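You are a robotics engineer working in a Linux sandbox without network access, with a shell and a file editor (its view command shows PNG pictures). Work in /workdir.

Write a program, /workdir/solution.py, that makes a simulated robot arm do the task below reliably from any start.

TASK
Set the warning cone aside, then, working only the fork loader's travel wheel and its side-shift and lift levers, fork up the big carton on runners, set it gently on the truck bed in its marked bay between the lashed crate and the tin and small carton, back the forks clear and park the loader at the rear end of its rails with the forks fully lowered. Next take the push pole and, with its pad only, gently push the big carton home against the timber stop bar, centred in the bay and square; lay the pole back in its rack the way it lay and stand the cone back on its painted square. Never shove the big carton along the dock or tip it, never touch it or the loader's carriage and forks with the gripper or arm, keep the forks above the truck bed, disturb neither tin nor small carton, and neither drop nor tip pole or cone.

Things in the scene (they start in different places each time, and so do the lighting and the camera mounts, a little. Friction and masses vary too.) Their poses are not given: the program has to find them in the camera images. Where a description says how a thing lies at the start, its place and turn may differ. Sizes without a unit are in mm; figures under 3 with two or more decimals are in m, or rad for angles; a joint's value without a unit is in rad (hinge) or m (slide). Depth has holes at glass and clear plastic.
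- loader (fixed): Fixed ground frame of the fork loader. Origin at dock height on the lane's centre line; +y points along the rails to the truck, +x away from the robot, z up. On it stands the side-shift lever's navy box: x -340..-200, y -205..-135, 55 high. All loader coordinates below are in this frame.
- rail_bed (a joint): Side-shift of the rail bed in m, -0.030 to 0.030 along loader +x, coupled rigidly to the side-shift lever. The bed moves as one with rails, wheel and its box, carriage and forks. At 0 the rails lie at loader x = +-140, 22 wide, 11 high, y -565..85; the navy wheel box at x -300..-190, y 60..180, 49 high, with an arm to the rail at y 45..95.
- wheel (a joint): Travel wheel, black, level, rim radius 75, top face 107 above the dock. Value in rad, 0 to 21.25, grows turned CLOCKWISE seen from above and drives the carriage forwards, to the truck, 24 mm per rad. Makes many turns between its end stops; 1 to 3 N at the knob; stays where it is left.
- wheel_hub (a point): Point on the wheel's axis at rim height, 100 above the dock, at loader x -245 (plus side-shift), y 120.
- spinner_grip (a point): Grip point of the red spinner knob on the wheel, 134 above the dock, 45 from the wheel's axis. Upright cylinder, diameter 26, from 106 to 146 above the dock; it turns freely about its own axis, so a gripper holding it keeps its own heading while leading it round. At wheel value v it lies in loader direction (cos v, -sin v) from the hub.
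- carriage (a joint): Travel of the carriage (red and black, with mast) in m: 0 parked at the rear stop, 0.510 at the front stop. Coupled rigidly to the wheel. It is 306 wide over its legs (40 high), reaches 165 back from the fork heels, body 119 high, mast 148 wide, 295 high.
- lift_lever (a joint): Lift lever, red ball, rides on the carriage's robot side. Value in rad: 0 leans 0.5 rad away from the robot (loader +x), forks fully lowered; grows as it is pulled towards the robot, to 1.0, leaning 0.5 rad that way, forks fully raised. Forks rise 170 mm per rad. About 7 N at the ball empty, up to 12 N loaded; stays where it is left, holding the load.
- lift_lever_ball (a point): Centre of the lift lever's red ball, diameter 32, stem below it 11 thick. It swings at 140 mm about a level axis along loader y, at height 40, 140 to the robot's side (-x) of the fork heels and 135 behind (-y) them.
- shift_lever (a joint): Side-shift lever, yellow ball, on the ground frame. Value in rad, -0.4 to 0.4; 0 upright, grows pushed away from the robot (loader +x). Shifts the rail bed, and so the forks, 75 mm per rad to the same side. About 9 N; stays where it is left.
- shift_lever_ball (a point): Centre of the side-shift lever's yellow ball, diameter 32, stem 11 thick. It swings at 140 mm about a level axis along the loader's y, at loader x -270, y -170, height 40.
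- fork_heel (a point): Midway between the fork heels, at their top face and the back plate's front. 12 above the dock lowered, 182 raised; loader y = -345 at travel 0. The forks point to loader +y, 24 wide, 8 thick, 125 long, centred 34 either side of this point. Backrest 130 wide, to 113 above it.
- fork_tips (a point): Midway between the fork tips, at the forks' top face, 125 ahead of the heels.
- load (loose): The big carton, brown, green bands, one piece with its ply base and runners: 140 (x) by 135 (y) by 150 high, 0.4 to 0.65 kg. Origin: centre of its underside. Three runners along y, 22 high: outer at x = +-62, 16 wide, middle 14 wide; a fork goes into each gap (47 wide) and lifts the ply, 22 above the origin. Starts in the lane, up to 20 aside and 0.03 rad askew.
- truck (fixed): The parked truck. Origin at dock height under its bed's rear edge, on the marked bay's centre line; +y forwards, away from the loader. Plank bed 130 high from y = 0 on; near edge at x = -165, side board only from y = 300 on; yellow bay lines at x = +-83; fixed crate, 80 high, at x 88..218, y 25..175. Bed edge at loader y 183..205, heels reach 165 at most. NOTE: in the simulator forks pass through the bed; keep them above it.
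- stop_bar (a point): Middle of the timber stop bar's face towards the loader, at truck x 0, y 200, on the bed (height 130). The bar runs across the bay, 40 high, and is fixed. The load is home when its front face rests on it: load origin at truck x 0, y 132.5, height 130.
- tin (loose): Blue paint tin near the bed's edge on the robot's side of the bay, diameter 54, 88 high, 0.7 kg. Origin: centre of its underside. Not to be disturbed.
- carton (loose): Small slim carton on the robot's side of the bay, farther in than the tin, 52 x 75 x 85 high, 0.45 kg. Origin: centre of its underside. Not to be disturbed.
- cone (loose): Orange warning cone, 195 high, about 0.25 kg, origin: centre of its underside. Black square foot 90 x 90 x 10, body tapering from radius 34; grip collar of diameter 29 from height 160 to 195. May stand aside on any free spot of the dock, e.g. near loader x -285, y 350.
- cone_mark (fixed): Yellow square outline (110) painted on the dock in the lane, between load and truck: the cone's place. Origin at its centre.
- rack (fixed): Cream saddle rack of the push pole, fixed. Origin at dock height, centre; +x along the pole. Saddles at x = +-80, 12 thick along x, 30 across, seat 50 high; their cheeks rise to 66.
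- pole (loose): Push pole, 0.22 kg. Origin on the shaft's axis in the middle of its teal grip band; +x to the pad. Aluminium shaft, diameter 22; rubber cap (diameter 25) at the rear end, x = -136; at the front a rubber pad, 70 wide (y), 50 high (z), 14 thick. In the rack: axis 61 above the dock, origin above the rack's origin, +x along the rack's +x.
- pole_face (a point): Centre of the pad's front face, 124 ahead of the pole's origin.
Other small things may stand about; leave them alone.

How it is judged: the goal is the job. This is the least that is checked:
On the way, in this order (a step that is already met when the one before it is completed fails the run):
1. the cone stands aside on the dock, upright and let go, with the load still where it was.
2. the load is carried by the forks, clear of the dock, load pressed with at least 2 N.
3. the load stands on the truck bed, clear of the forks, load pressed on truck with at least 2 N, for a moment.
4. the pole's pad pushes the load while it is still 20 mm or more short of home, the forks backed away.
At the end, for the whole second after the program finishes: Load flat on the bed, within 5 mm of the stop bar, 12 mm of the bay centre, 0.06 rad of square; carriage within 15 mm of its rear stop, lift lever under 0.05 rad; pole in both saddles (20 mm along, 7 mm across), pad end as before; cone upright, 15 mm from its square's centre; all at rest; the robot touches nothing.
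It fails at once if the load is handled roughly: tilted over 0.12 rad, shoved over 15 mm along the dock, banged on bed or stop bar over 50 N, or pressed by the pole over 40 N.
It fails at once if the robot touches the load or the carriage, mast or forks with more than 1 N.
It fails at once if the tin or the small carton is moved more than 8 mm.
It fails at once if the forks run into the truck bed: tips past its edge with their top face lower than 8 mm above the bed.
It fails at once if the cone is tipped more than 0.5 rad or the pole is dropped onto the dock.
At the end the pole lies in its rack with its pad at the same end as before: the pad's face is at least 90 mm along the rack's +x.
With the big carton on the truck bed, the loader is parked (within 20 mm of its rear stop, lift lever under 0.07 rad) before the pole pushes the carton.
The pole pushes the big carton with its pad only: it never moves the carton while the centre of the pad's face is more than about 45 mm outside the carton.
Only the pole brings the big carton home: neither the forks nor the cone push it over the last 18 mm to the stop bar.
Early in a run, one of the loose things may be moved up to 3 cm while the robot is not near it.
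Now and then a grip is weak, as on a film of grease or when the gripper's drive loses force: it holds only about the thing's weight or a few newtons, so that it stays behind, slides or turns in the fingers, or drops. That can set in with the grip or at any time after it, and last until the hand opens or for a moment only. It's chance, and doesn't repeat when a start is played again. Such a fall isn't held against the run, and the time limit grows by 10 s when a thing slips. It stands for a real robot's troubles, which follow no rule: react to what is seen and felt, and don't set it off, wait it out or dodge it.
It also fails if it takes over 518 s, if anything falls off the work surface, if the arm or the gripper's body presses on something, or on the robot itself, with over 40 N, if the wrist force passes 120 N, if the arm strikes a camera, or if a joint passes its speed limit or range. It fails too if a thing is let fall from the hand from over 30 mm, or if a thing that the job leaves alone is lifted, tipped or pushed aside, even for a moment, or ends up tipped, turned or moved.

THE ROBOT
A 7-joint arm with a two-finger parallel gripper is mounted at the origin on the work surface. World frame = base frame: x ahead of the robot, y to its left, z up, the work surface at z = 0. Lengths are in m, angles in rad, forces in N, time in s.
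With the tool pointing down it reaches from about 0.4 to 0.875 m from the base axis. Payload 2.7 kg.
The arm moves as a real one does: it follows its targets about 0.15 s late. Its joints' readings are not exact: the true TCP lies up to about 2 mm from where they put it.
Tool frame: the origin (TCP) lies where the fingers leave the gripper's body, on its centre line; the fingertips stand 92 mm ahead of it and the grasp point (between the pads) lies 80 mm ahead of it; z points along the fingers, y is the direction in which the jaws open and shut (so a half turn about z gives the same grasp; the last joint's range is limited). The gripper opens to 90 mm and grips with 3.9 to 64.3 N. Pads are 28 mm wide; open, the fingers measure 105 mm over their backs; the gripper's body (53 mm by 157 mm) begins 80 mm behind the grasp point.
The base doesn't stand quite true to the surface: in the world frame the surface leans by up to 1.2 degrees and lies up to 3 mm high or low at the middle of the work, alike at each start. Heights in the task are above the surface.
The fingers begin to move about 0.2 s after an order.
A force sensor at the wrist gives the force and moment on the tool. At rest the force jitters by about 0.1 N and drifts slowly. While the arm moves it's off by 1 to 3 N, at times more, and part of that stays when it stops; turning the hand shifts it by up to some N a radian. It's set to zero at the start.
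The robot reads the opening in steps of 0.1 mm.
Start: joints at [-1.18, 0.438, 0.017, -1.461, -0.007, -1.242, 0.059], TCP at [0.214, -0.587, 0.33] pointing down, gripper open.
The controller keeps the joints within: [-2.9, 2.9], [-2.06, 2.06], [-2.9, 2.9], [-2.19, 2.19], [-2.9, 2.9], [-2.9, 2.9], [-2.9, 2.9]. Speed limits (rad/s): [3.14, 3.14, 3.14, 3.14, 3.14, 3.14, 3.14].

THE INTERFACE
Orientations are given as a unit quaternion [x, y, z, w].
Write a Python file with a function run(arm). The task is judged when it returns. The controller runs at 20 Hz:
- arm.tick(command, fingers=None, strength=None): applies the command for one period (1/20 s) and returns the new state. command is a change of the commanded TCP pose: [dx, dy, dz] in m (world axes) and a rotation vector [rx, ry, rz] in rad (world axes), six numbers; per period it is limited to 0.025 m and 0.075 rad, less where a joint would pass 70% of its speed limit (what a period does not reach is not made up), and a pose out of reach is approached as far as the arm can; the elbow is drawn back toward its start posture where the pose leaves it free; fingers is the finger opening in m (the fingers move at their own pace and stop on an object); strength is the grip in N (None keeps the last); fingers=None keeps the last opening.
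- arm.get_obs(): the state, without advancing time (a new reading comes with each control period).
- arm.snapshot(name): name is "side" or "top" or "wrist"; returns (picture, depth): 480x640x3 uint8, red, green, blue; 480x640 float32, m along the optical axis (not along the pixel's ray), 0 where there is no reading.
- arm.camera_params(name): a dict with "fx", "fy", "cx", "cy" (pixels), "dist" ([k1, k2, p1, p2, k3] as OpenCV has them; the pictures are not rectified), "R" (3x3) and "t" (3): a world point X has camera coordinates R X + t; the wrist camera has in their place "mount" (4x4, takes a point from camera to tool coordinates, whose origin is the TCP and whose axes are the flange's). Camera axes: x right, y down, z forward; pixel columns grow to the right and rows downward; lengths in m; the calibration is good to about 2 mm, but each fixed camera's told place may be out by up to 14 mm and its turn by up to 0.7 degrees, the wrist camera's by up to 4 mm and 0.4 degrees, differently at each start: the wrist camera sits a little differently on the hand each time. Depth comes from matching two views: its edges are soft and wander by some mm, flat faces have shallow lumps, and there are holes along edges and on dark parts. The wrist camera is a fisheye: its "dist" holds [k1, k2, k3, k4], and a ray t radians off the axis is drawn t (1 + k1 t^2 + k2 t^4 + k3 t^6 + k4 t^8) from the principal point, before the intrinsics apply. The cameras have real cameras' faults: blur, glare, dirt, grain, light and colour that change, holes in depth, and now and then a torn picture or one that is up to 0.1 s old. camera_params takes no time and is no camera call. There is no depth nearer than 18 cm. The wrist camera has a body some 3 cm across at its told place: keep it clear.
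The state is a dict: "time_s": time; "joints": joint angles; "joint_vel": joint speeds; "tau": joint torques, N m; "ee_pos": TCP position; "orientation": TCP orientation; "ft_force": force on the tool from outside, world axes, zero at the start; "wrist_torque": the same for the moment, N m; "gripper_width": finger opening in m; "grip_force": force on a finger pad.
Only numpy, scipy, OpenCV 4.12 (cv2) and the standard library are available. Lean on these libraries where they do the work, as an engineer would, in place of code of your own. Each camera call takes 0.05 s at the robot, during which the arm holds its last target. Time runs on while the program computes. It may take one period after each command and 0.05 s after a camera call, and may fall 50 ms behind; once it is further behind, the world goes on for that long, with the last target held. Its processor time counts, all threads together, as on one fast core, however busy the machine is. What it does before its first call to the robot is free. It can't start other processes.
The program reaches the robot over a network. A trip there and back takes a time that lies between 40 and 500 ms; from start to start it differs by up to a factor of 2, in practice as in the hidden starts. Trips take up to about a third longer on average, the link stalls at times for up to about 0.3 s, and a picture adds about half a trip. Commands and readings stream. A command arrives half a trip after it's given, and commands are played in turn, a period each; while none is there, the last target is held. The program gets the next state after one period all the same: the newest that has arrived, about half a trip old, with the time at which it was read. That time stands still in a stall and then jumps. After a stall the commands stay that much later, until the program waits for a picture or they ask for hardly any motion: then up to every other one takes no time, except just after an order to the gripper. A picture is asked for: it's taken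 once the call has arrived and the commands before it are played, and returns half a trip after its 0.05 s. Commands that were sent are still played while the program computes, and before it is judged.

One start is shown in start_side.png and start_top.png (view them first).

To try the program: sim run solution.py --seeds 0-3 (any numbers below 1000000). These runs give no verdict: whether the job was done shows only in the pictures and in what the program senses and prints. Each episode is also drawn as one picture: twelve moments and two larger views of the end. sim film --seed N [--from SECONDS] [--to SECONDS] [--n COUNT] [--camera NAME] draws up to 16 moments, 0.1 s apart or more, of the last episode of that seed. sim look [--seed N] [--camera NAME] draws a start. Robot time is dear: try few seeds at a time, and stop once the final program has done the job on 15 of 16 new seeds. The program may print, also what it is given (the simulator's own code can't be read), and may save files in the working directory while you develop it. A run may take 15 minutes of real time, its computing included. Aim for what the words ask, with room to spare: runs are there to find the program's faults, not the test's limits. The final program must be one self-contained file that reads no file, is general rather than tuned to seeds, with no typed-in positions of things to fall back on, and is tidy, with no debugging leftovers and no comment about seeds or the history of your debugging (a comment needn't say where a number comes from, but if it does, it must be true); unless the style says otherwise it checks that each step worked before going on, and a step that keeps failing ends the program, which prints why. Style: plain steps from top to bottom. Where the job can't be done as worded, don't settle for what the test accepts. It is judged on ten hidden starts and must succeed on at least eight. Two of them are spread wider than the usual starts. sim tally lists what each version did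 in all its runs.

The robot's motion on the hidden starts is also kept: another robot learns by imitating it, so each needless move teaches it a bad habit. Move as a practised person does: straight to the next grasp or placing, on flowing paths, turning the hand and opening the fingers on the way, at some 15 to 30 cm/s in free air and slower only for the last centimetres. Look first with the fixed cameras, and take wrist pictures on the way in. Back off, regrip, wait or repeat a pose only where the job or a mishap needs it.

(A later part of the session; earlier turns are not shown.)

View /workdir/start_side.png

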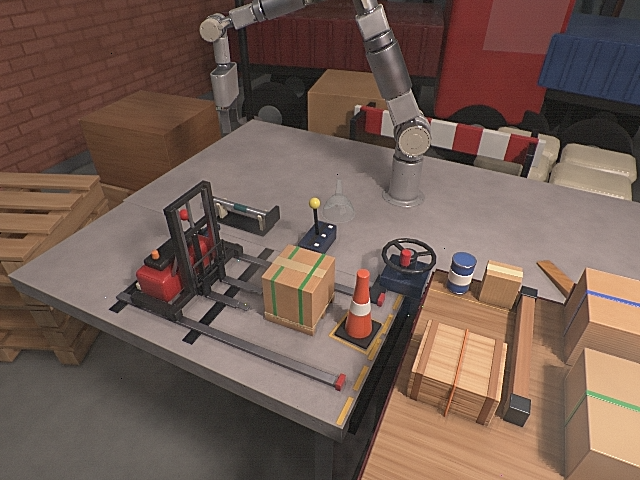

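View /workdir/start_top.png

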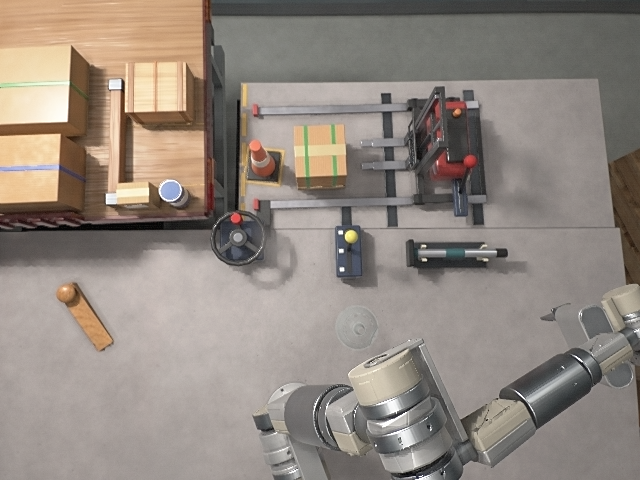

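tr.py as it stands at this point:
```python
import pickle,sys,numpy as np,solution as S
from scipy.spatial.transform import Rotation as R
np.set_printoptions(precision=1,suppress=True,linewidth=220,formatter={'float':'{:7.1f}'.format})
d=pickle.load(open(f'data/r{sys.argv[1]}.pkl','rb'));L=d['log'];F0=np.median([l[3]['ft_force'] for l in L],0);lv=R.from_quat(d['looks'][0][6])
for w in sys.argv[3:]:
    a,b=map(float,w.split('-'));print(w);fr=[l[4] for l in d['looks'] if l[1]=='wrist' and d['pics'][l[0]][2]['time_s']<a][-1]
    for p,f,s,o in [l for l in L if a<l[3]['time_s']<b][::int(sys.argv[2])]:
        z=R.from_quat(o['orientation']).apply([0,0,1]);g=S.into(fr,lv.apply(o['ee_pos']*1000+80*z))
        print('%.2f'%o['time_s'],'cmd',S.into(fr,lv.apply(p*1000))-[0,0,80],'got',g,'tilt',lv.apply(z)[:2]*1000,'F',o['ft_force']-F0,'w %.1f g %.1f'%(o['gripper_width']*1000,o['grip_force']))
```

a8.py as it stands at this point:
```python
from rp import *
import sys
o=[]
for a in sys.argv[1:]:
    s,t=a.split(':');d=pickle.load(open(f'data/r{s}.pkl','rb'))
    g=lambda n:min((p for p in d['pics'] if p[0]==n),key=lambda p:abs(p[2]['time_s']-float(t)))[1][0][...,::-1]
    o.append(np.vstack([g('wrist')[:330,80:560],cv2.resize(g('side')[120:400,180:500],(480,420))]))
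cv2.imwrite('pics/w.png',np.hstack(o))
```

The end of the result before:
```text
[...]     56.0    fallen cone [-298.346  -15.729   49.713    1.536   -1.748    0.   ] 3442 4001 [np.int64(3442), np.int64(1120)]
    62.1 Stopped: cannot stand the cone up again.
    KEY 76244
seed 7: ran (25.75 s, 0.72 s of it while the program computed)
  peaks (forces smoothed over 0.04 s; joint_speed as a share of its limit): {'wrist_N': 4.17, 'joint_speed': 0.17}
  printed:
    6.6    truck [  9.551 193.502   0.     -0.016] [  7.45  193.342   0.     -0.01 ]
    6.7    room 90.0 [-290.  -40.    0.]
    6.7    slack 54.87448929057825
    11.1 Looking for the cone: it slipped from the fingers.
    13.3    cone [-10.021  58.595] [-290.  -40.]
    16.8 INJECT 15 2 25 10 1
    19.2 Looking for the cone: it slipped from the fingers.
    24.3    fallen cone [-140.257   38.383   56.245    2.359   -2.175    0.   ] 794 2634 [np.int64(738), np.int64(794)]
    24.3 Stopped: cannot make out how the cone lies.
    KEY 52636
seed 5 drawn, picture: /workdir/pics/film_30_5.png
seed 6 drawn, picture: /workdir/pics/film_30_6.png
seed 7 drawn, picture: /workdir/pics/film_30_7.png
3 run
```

```bash
cd /workdir; grep -A30 '^seed 5' o.txt | grep 'look wrist (1'; python3 tr.py 5 3 33.5-37.5 42-44| cut -c1-200; python3 tr.py 7 3 8.5-10.5;python3 tr.py 6 8 19-24;  python3 a8.py 5:40 5:46 6:16 7:24;  sim film --seed 7 --from 16.6 --to 19 --n 12
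```

View /workdir/pics/w.png

```text
    31.0  look wrist (1,) [699.033  33.078 -11.46   -0.015] [-0.219 -0.017  0.012] cpu 0.06
    41.1  look wrist (1,) [697.599  29.68  -11.089  -0.016] [-0.219 -1.069  0.012] cpu 0.07
    47.7  look wrist (1,) [698.274  29.069 -10.198  -0.017] [-0.219 -1.069  0.012] cpu 0.06
    54.5  look wrist (1,) [698.069  30.581 -10.459  -0.017] [-0.219 -1.069  0.012] cpu 0.08
33.5-37.5
33.56 cmd [ -216.4   120.8   135.5] got [ -217.4   120.2   135.9] tilt [   -1.3     0.8] F [    0.2     0.0     0.2] w 33.6 g 0.4
33.69 cmd [ -221.3   120.7   135.5] got [ -220.4   120.8   135.7] tilt [   -8.7     1.4] F [  -16.3    -0.2    11.4] w 26.4 g 8.0
33.87 cmd [ -221.3   118.5   135.6] got [ -220.8   121.0   135.8] tilt [   -8.5     1.4] F [  -12.3     0.5     6.7] w 25.8 g 8.0
33.94 cmd [ -222.4   109.9   135.6] got [ -220.8   121.0   135.7] tilt [   -8.5     1.2] F [  -11.1     1.2    10.9] w 25.8 g 8.0
34.17 cmd [ -228.4    95.7   135.7] got [ -221.0   120.8   135.7] tilt [   -8.0     0.7] F [   -6.1     2.5    11.2] w 25.8 g 8.0
34.32 cmd [ -240.4    83.1   135.8] got [ -221.0   120.8   135.7] tilt [   -6.7    -0.0] F [   -6.1    -0.0     8.8] w 25.8 g 8.0
34.42 cmd [ -256.3    76.1   135.8] got [ -221.0   120.7   135.6] tilt [   -5.3     0.1] F [   -5.9     1.5    15.8] w 25.8 g 8.0
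34.62 cmd [ -273.7    75.6   135.9] got [ -221.3   117.5   135.2] tilt [   -2.3     2.1] F [   -2.3     3.7    14.0] w 25.8 g 8.0
34.77 cmd [ -290.1    81.7   136.0] got [ -223.6   106.6   135.4] tilt [    2.2     2.6] F [    3.0     2.2     9.6] w 25.8 g 8.0
34.92 cmd [ -302.8    93.7   136.1] got [ -231.4    92.7   135.5] tilt [    4.4     0.7] F [    5.9    -0.7     6.8] w 25.8 g 8.0
35.07 cmd [ -310.0   109.5   136.1] got [ -245.6    81.0   135.5] tilt [    3.3    -1.2] F [    4.0    -1.2     7.8] w 25.8 g 8.0
35.23 cmd [ -310.7   126.9   136.2] got [ -263.6    76.0   135.6] tilt [    1.5    -0.6] F [    3.1    -2.0     7.6] w 25.8 g 8.0
35.37 cmd [ -304.7   143.3   136.2] got [ -280.2    78.9   135.2] tilt [   -0.1    -0.3] F [    3.1    -0.0     3.5] w 28.2 g 1.6
35.52 cmd [ -293.0   156.2   136.2] got [ -297.4    89.6   135.3] tilt [   -2.1     1.0] F [    3.8    -0.7    -2.1] w 29.0 g 1.9
35.63 cmd [ -277.2   163.6   136.2] got [ -305.5    98.8   135.6] tilt [   -2.6     1.9] F [    4.1    -0.6    -4.7] w 29.0 g 2.2
35.83 cmd [ -259.8   164.5   136.1] got [ -311.8   117.1   136.3] tilt [   -0.1     2.8] F [    5.8     0.5    -6.5] w 29.0 g 2.9
35.93 cmd [ -243.3   158.7   136.1] got [ -311.3   129.6   137.4] tilt [    0.5     4.5] F [   -0.5    -0.2     0.1] w 29.0 g 0.0
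36.10 cmd [ -230.3   147.0   136.1] got [ -299.9   148.4   138.1] tilt [    2.1     4.0] F [    0.1     0.4    -0.3] w 29.0 g 0.0
36.22 cmd [ -223.1   132.5   136.1] got [ -289.1   157.6   137.6] tilt [    1.1     3.0] F [    0.1    -0.5     0.2] w 29.0 g 0.0
36.42 cmd [ -221.3   121.8   136.1] got [ -267.7   166.0   137.0] tilt [    0.5     1.4] F [    0.4     0.3    -0.5] w 29.0 g 0.0
36.57 cmd [ -221.3   118.3   136.1] got [ -250.4   162.9   136.9] tilt [    0.9     0.1] F [   -0.1     0.4     0.2] w 28.2 g 0.0
36.72 cmd [ -221.3   118.0   136.1] got [ -236.2   155.0   136.8] tilt [    0.2     1.7] F [   -0.4     0.4    -0.1] w 13.1 g 0.0
36.88 cmd [ -221.3   118.0   136.1] got [ -225.7   139.0   136.9] tilt [    0.1     1.7] F [    0.2    -0.2    -0.1] w 0.7 g 0.0
36.97 cmd [ -221.3   118.0   136.1] got [ -222.7   129.9   137.0] tilt [    0.1     1.4] F [    0.2    -0.1    -0.2] w 0.4 g 0.0
37.17 cmd [ -221.3   118.0   136.1] got [ -219.8   120.0   137.1] tilt [    0.1     1.4] F [    0.1    -0.2    -0.1] w 0.4 g 0.0
37.19 cmd [ -221.3   118.0   136.1] got [ -219.7   119.7   137.1] tilt [    0.1     1.4] F [    0.0    -0.2     0.0] w 0.4 g 0.0
37.45 cmd [ -221.3   118.0   136.1] got [ -220.7   118.0   136.4] tilt [   -1.9     0.9] F [   -0.2    -0.0     0.1] w 0.4 g 0.0
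42-44
42.02 cmd [ -246.4   134.9   188.2] got [ -253.9    31.3   245.2] tilt [    4.1     2.8] F [   -0.3    -1.1     0.3] w 64.0 g 0.0
42.16 cmd [ -245.0   153.6   173.4] got [ -252.3    52.1   234.0] tilt [    2.7     2.9] F [   -0.3    -0.5     0.5] w 64.0 g 0.0
42.33 cmd [ -244.6   159.2   156.2] got [ -250.4    79.7   219.3] tilt [    1.5     2.6] F [   -0.4     0.3    -0.1] w 64.0 g 0.0
42.48 cmd [ -244.6   159.4   142.9] got [ -248.9   104.8   205.7] tilt [    0.7     2.2] F [   -0.1    -0.3    -0.6] w 64.0 g 0.0
42.63 cmd [ -244.6   159.4   136.8] got [ -249.2   128.3   191.1] tilt [   -3.2     0.6] F [    0.1     0.1     0.3] w 64.0 g 0.0
42.74 cmd [ -244.6   159.4   135.5] got [ -249.0   143.1   179.8] tilt [   -4.7     0.0] F [   -0.3     0.7     0.9] w 64.0 g 0.0
42.90 cmd [ -244.6   159.4   135.5] got [ -244.6   156.7   163.9] tilt [    0.7     2.3] F [    0.2     0.4     0.1] w 64.0 g 0.0
43.06 cmd [ -244.6   159.4   135.5] got [ -242.3   160.4   149.9] tilt [    3.9     2.9] F [    0.4     0.4    -0.3] w 64.0 g 0.0
43.23 cmd [ -244.6   159.4   135.5] got [ -244.1   160.6   139.7] tilt [    1.1     0.9] F [   -0.1    -0.0     0.1] w 64.0 g 0.0
43.37 cmd [ -244.6   159.4   135.5] got [ -244.5   161.4   137.1] tilt [    1.0     0.8] F [    0.2     0.0     0.0] w 64.0 g 0.0
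43.51 cmd [ -244.6   159.4   135.5] got [ -244.5   160.6   136.8] tilt [    0.9     1.8] F [    0.0     0.1     0.2] w 64.0 g 0.0
43.68 cmd [ -244.6   159.4   135.5] got [ -244.5   159.6   136.6] tilt [    0.6     1.7] F [   -0.0    -0.2     0.0] w 50.1 g 0.0
43.83 cmd [ -244.6   159.4   135.5] got [ -244.7   159.4   136.4] tilt [    0.2     1.6] F [   -0.0     0.1     0.0] w 37.2 g 0.0
43.92 cmd [ -244.6   159.4   135.5] got [ -244.8   159.2   136.3] tilt [   -0.1     1.5] F [   -0.1    -0.1     0.2] w 31.0 g 0.0
8.5-10.5
8.52 cmd [  -12.1    58.8   175.0] got [  -14.4    58.2   174.2] tilt [   -4.2     0.6] F [   -0.1    -0.1     0.2] w 53.9 g 0.0
8.66 cmd [  -12.1    58.8   175.0] got [  -13.9    58.3   174.5] tilt [   -3.5     0.8] F [    0.1    -0.1     0.1] w 39.5 g 0.0
8.78 cmd [  -12.1    58.8   175.0] got [  -13.0    58.4   175.3] tilt [   -1.9     1.2] F [   -0.0    -0.2     0.1] w 31.9 g 0.0
8.97 cmd [  -12.1    58.8   175.7] got [  -12.6    58.6   175.4] tilt [   -1.0     1.6] F [   -0.6    -0.1    -1.2] w 28.5 g 15.0
9.09 cmd [  -12.1    58.8   183.6] got [  -12.3    58.7   175.6] tilt [   -0.6     1.7] F [   -0.6     0.1    -0.7] w 28.6 g 6.1
9.27 cmd [  -12.1    58.8   201.7] got [  -12.2    58.7   175.9] tilt [   -0.2     1.7] F [   -0.6     0.1    -0.7] w 28.6 g 6.0
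9.41 cmd [  -14.2    59.1   223.7] got [  -12.2    58.6   175.9] tilt [   -0.2     1.7] F [   -0.7     0.1    -0.7] w 28.6 g 6.0
9.57 cmd [  -28.5    61.2   237.0] got [  -10.9    59.0   177.5] tilt [    2.9     2.8] F [   -0.3     0.4    -0.9] w 28.6 g 6.0
9.70 cmd [  -54.6    64.8   239.0] got [  -11.4    58.8   182.9] tilt [   -3.5     2.1] F [    0.5    -0.0    -1.3] w 28.6 g 6.0
9.84 cmd [  -82.5    65.7   239.0] got [  -11.8    58.7   200.8] tilt [   -4.2     1.7] F [    0.7     0.2    -0.6] w 28.2 g 5.9
10.01 cmd [ -101.7    62.3   239.0] got [  -16.0    59.5   226.6] tilt [    1.5     2.3] F [   -0.3     0.3    -0.6] w 1.8 g 0.0
10.17 cmd [ -103.0    61.9   239.0] got [  -31.8    62.3   241.2] tilt [    5.8     2.9] F [    0.4    -0.2     0.5] w 0.4 g 0.0
10.32 cmd [ -103.0    61.9   239.0] got [  -59.2    65.3   242.8] tilt [    0.5     1.8] F [   -0.2     0.4    -0.4] w 0.4 g 0.0
10.47 cmd [ -103.0    61.9   239.0] got [  -86.1    65.1   243.3] tilt [   -0.1     1.7] F [   -0.3    -0.0    -0.3] w 0.4 g 0.0
19-24
19.03 cmd [ -426.0   -15.3   134.4] got [ -462.5   -17.0   252.6] tilt [ -536.9   -26.6] F [   -1.0     1.0     1.7] w 64.0 g 0.0
19.44 cmd [ -425.1   -15.3    58.9] got [ -468.5   -15.9   180.9] tilt [ -557.1     7.8] F [    0.0     0.2     1.0] w 64.0 g 0.0
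19.84 cmd [ -424.6   -15.3    10.6] got [ -468.5   -14.8   105.0] tilt [ -562.4    12.6] F [    0.2     0.6     0.0] w 64.0 g 0.0
20.15 cmd [ -424.6   -15.3     5.0] got [ -468.5   -14.8    52.7] tilt [ -576.2    12.2] F [   -0.0     0.9     0.9] w 64.0 g 0.0
20.63 cmd [ -424.6   -15.3     5.0] got [ -470.6   -15.4    21.7] tilt [ -581.2    12.1] F [   -0.3     0.4     0.7] w 64.0 g 0.0
21.03 cmd [ -424.6   -15.3     5.0] got [ -470.9   -15.4    20.9] tilt [ -581.4    11.8] F [   -0.2     0.4     0.5] w 37.2 g 0.0
21.43 cmd [ -424.6   -15.3     5.0] got [ -471.4   -15.5    20.9] tilt [ -582.1    11.7] F [   -1.0     1.0     1.5] w 32.1 g 4.0
21.83 cmd [ -424.6   -15.3     5.0] got [ -471.4   -15.5    20.9] tilt [ -582.2    11.8] F [   -0.9     1.0     1.6] w 32.1 g 4.0
22.23 cmd [ -424.6   -15.3     5.0] got [ -471.4   -15.5    20.9] tilt [ -582.1    11.7] F [   -1.0     0.9     1.5] w 32.1 g 4.0
22.63 cmd [ -424.6   -15.3     5.0] got [ -471.4   -15.5    20.9] tilt [ -582.2    11.7] F [   -1.2     1.0     1.5] w 32.1 g 4.0
23.03 cmd [ -424.6   -15.3    13.7] got [ -471.4   -15.5    20.9] tilt [ -582.1    11.7] F [   -0.2     0.4     0.7] w 63.6 g 0.0
23.43 cmd [ -425.3   -15.3    64.0] got [ -472.1   -15.4    23.0] tilt [ -583.6    11.8] F [   -0.4     0.4    -0.4] w 64.0 g 0.0
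23.84 cmd [ -426.0   -15.3   116.6] got [ -473.2   -15.1    72.1] tilt [ -576.6    13.3] F [   -0.4     1.0     0.7] w 64.0 g 0.0
picture: /workdir/pics/part_0_7.png
```

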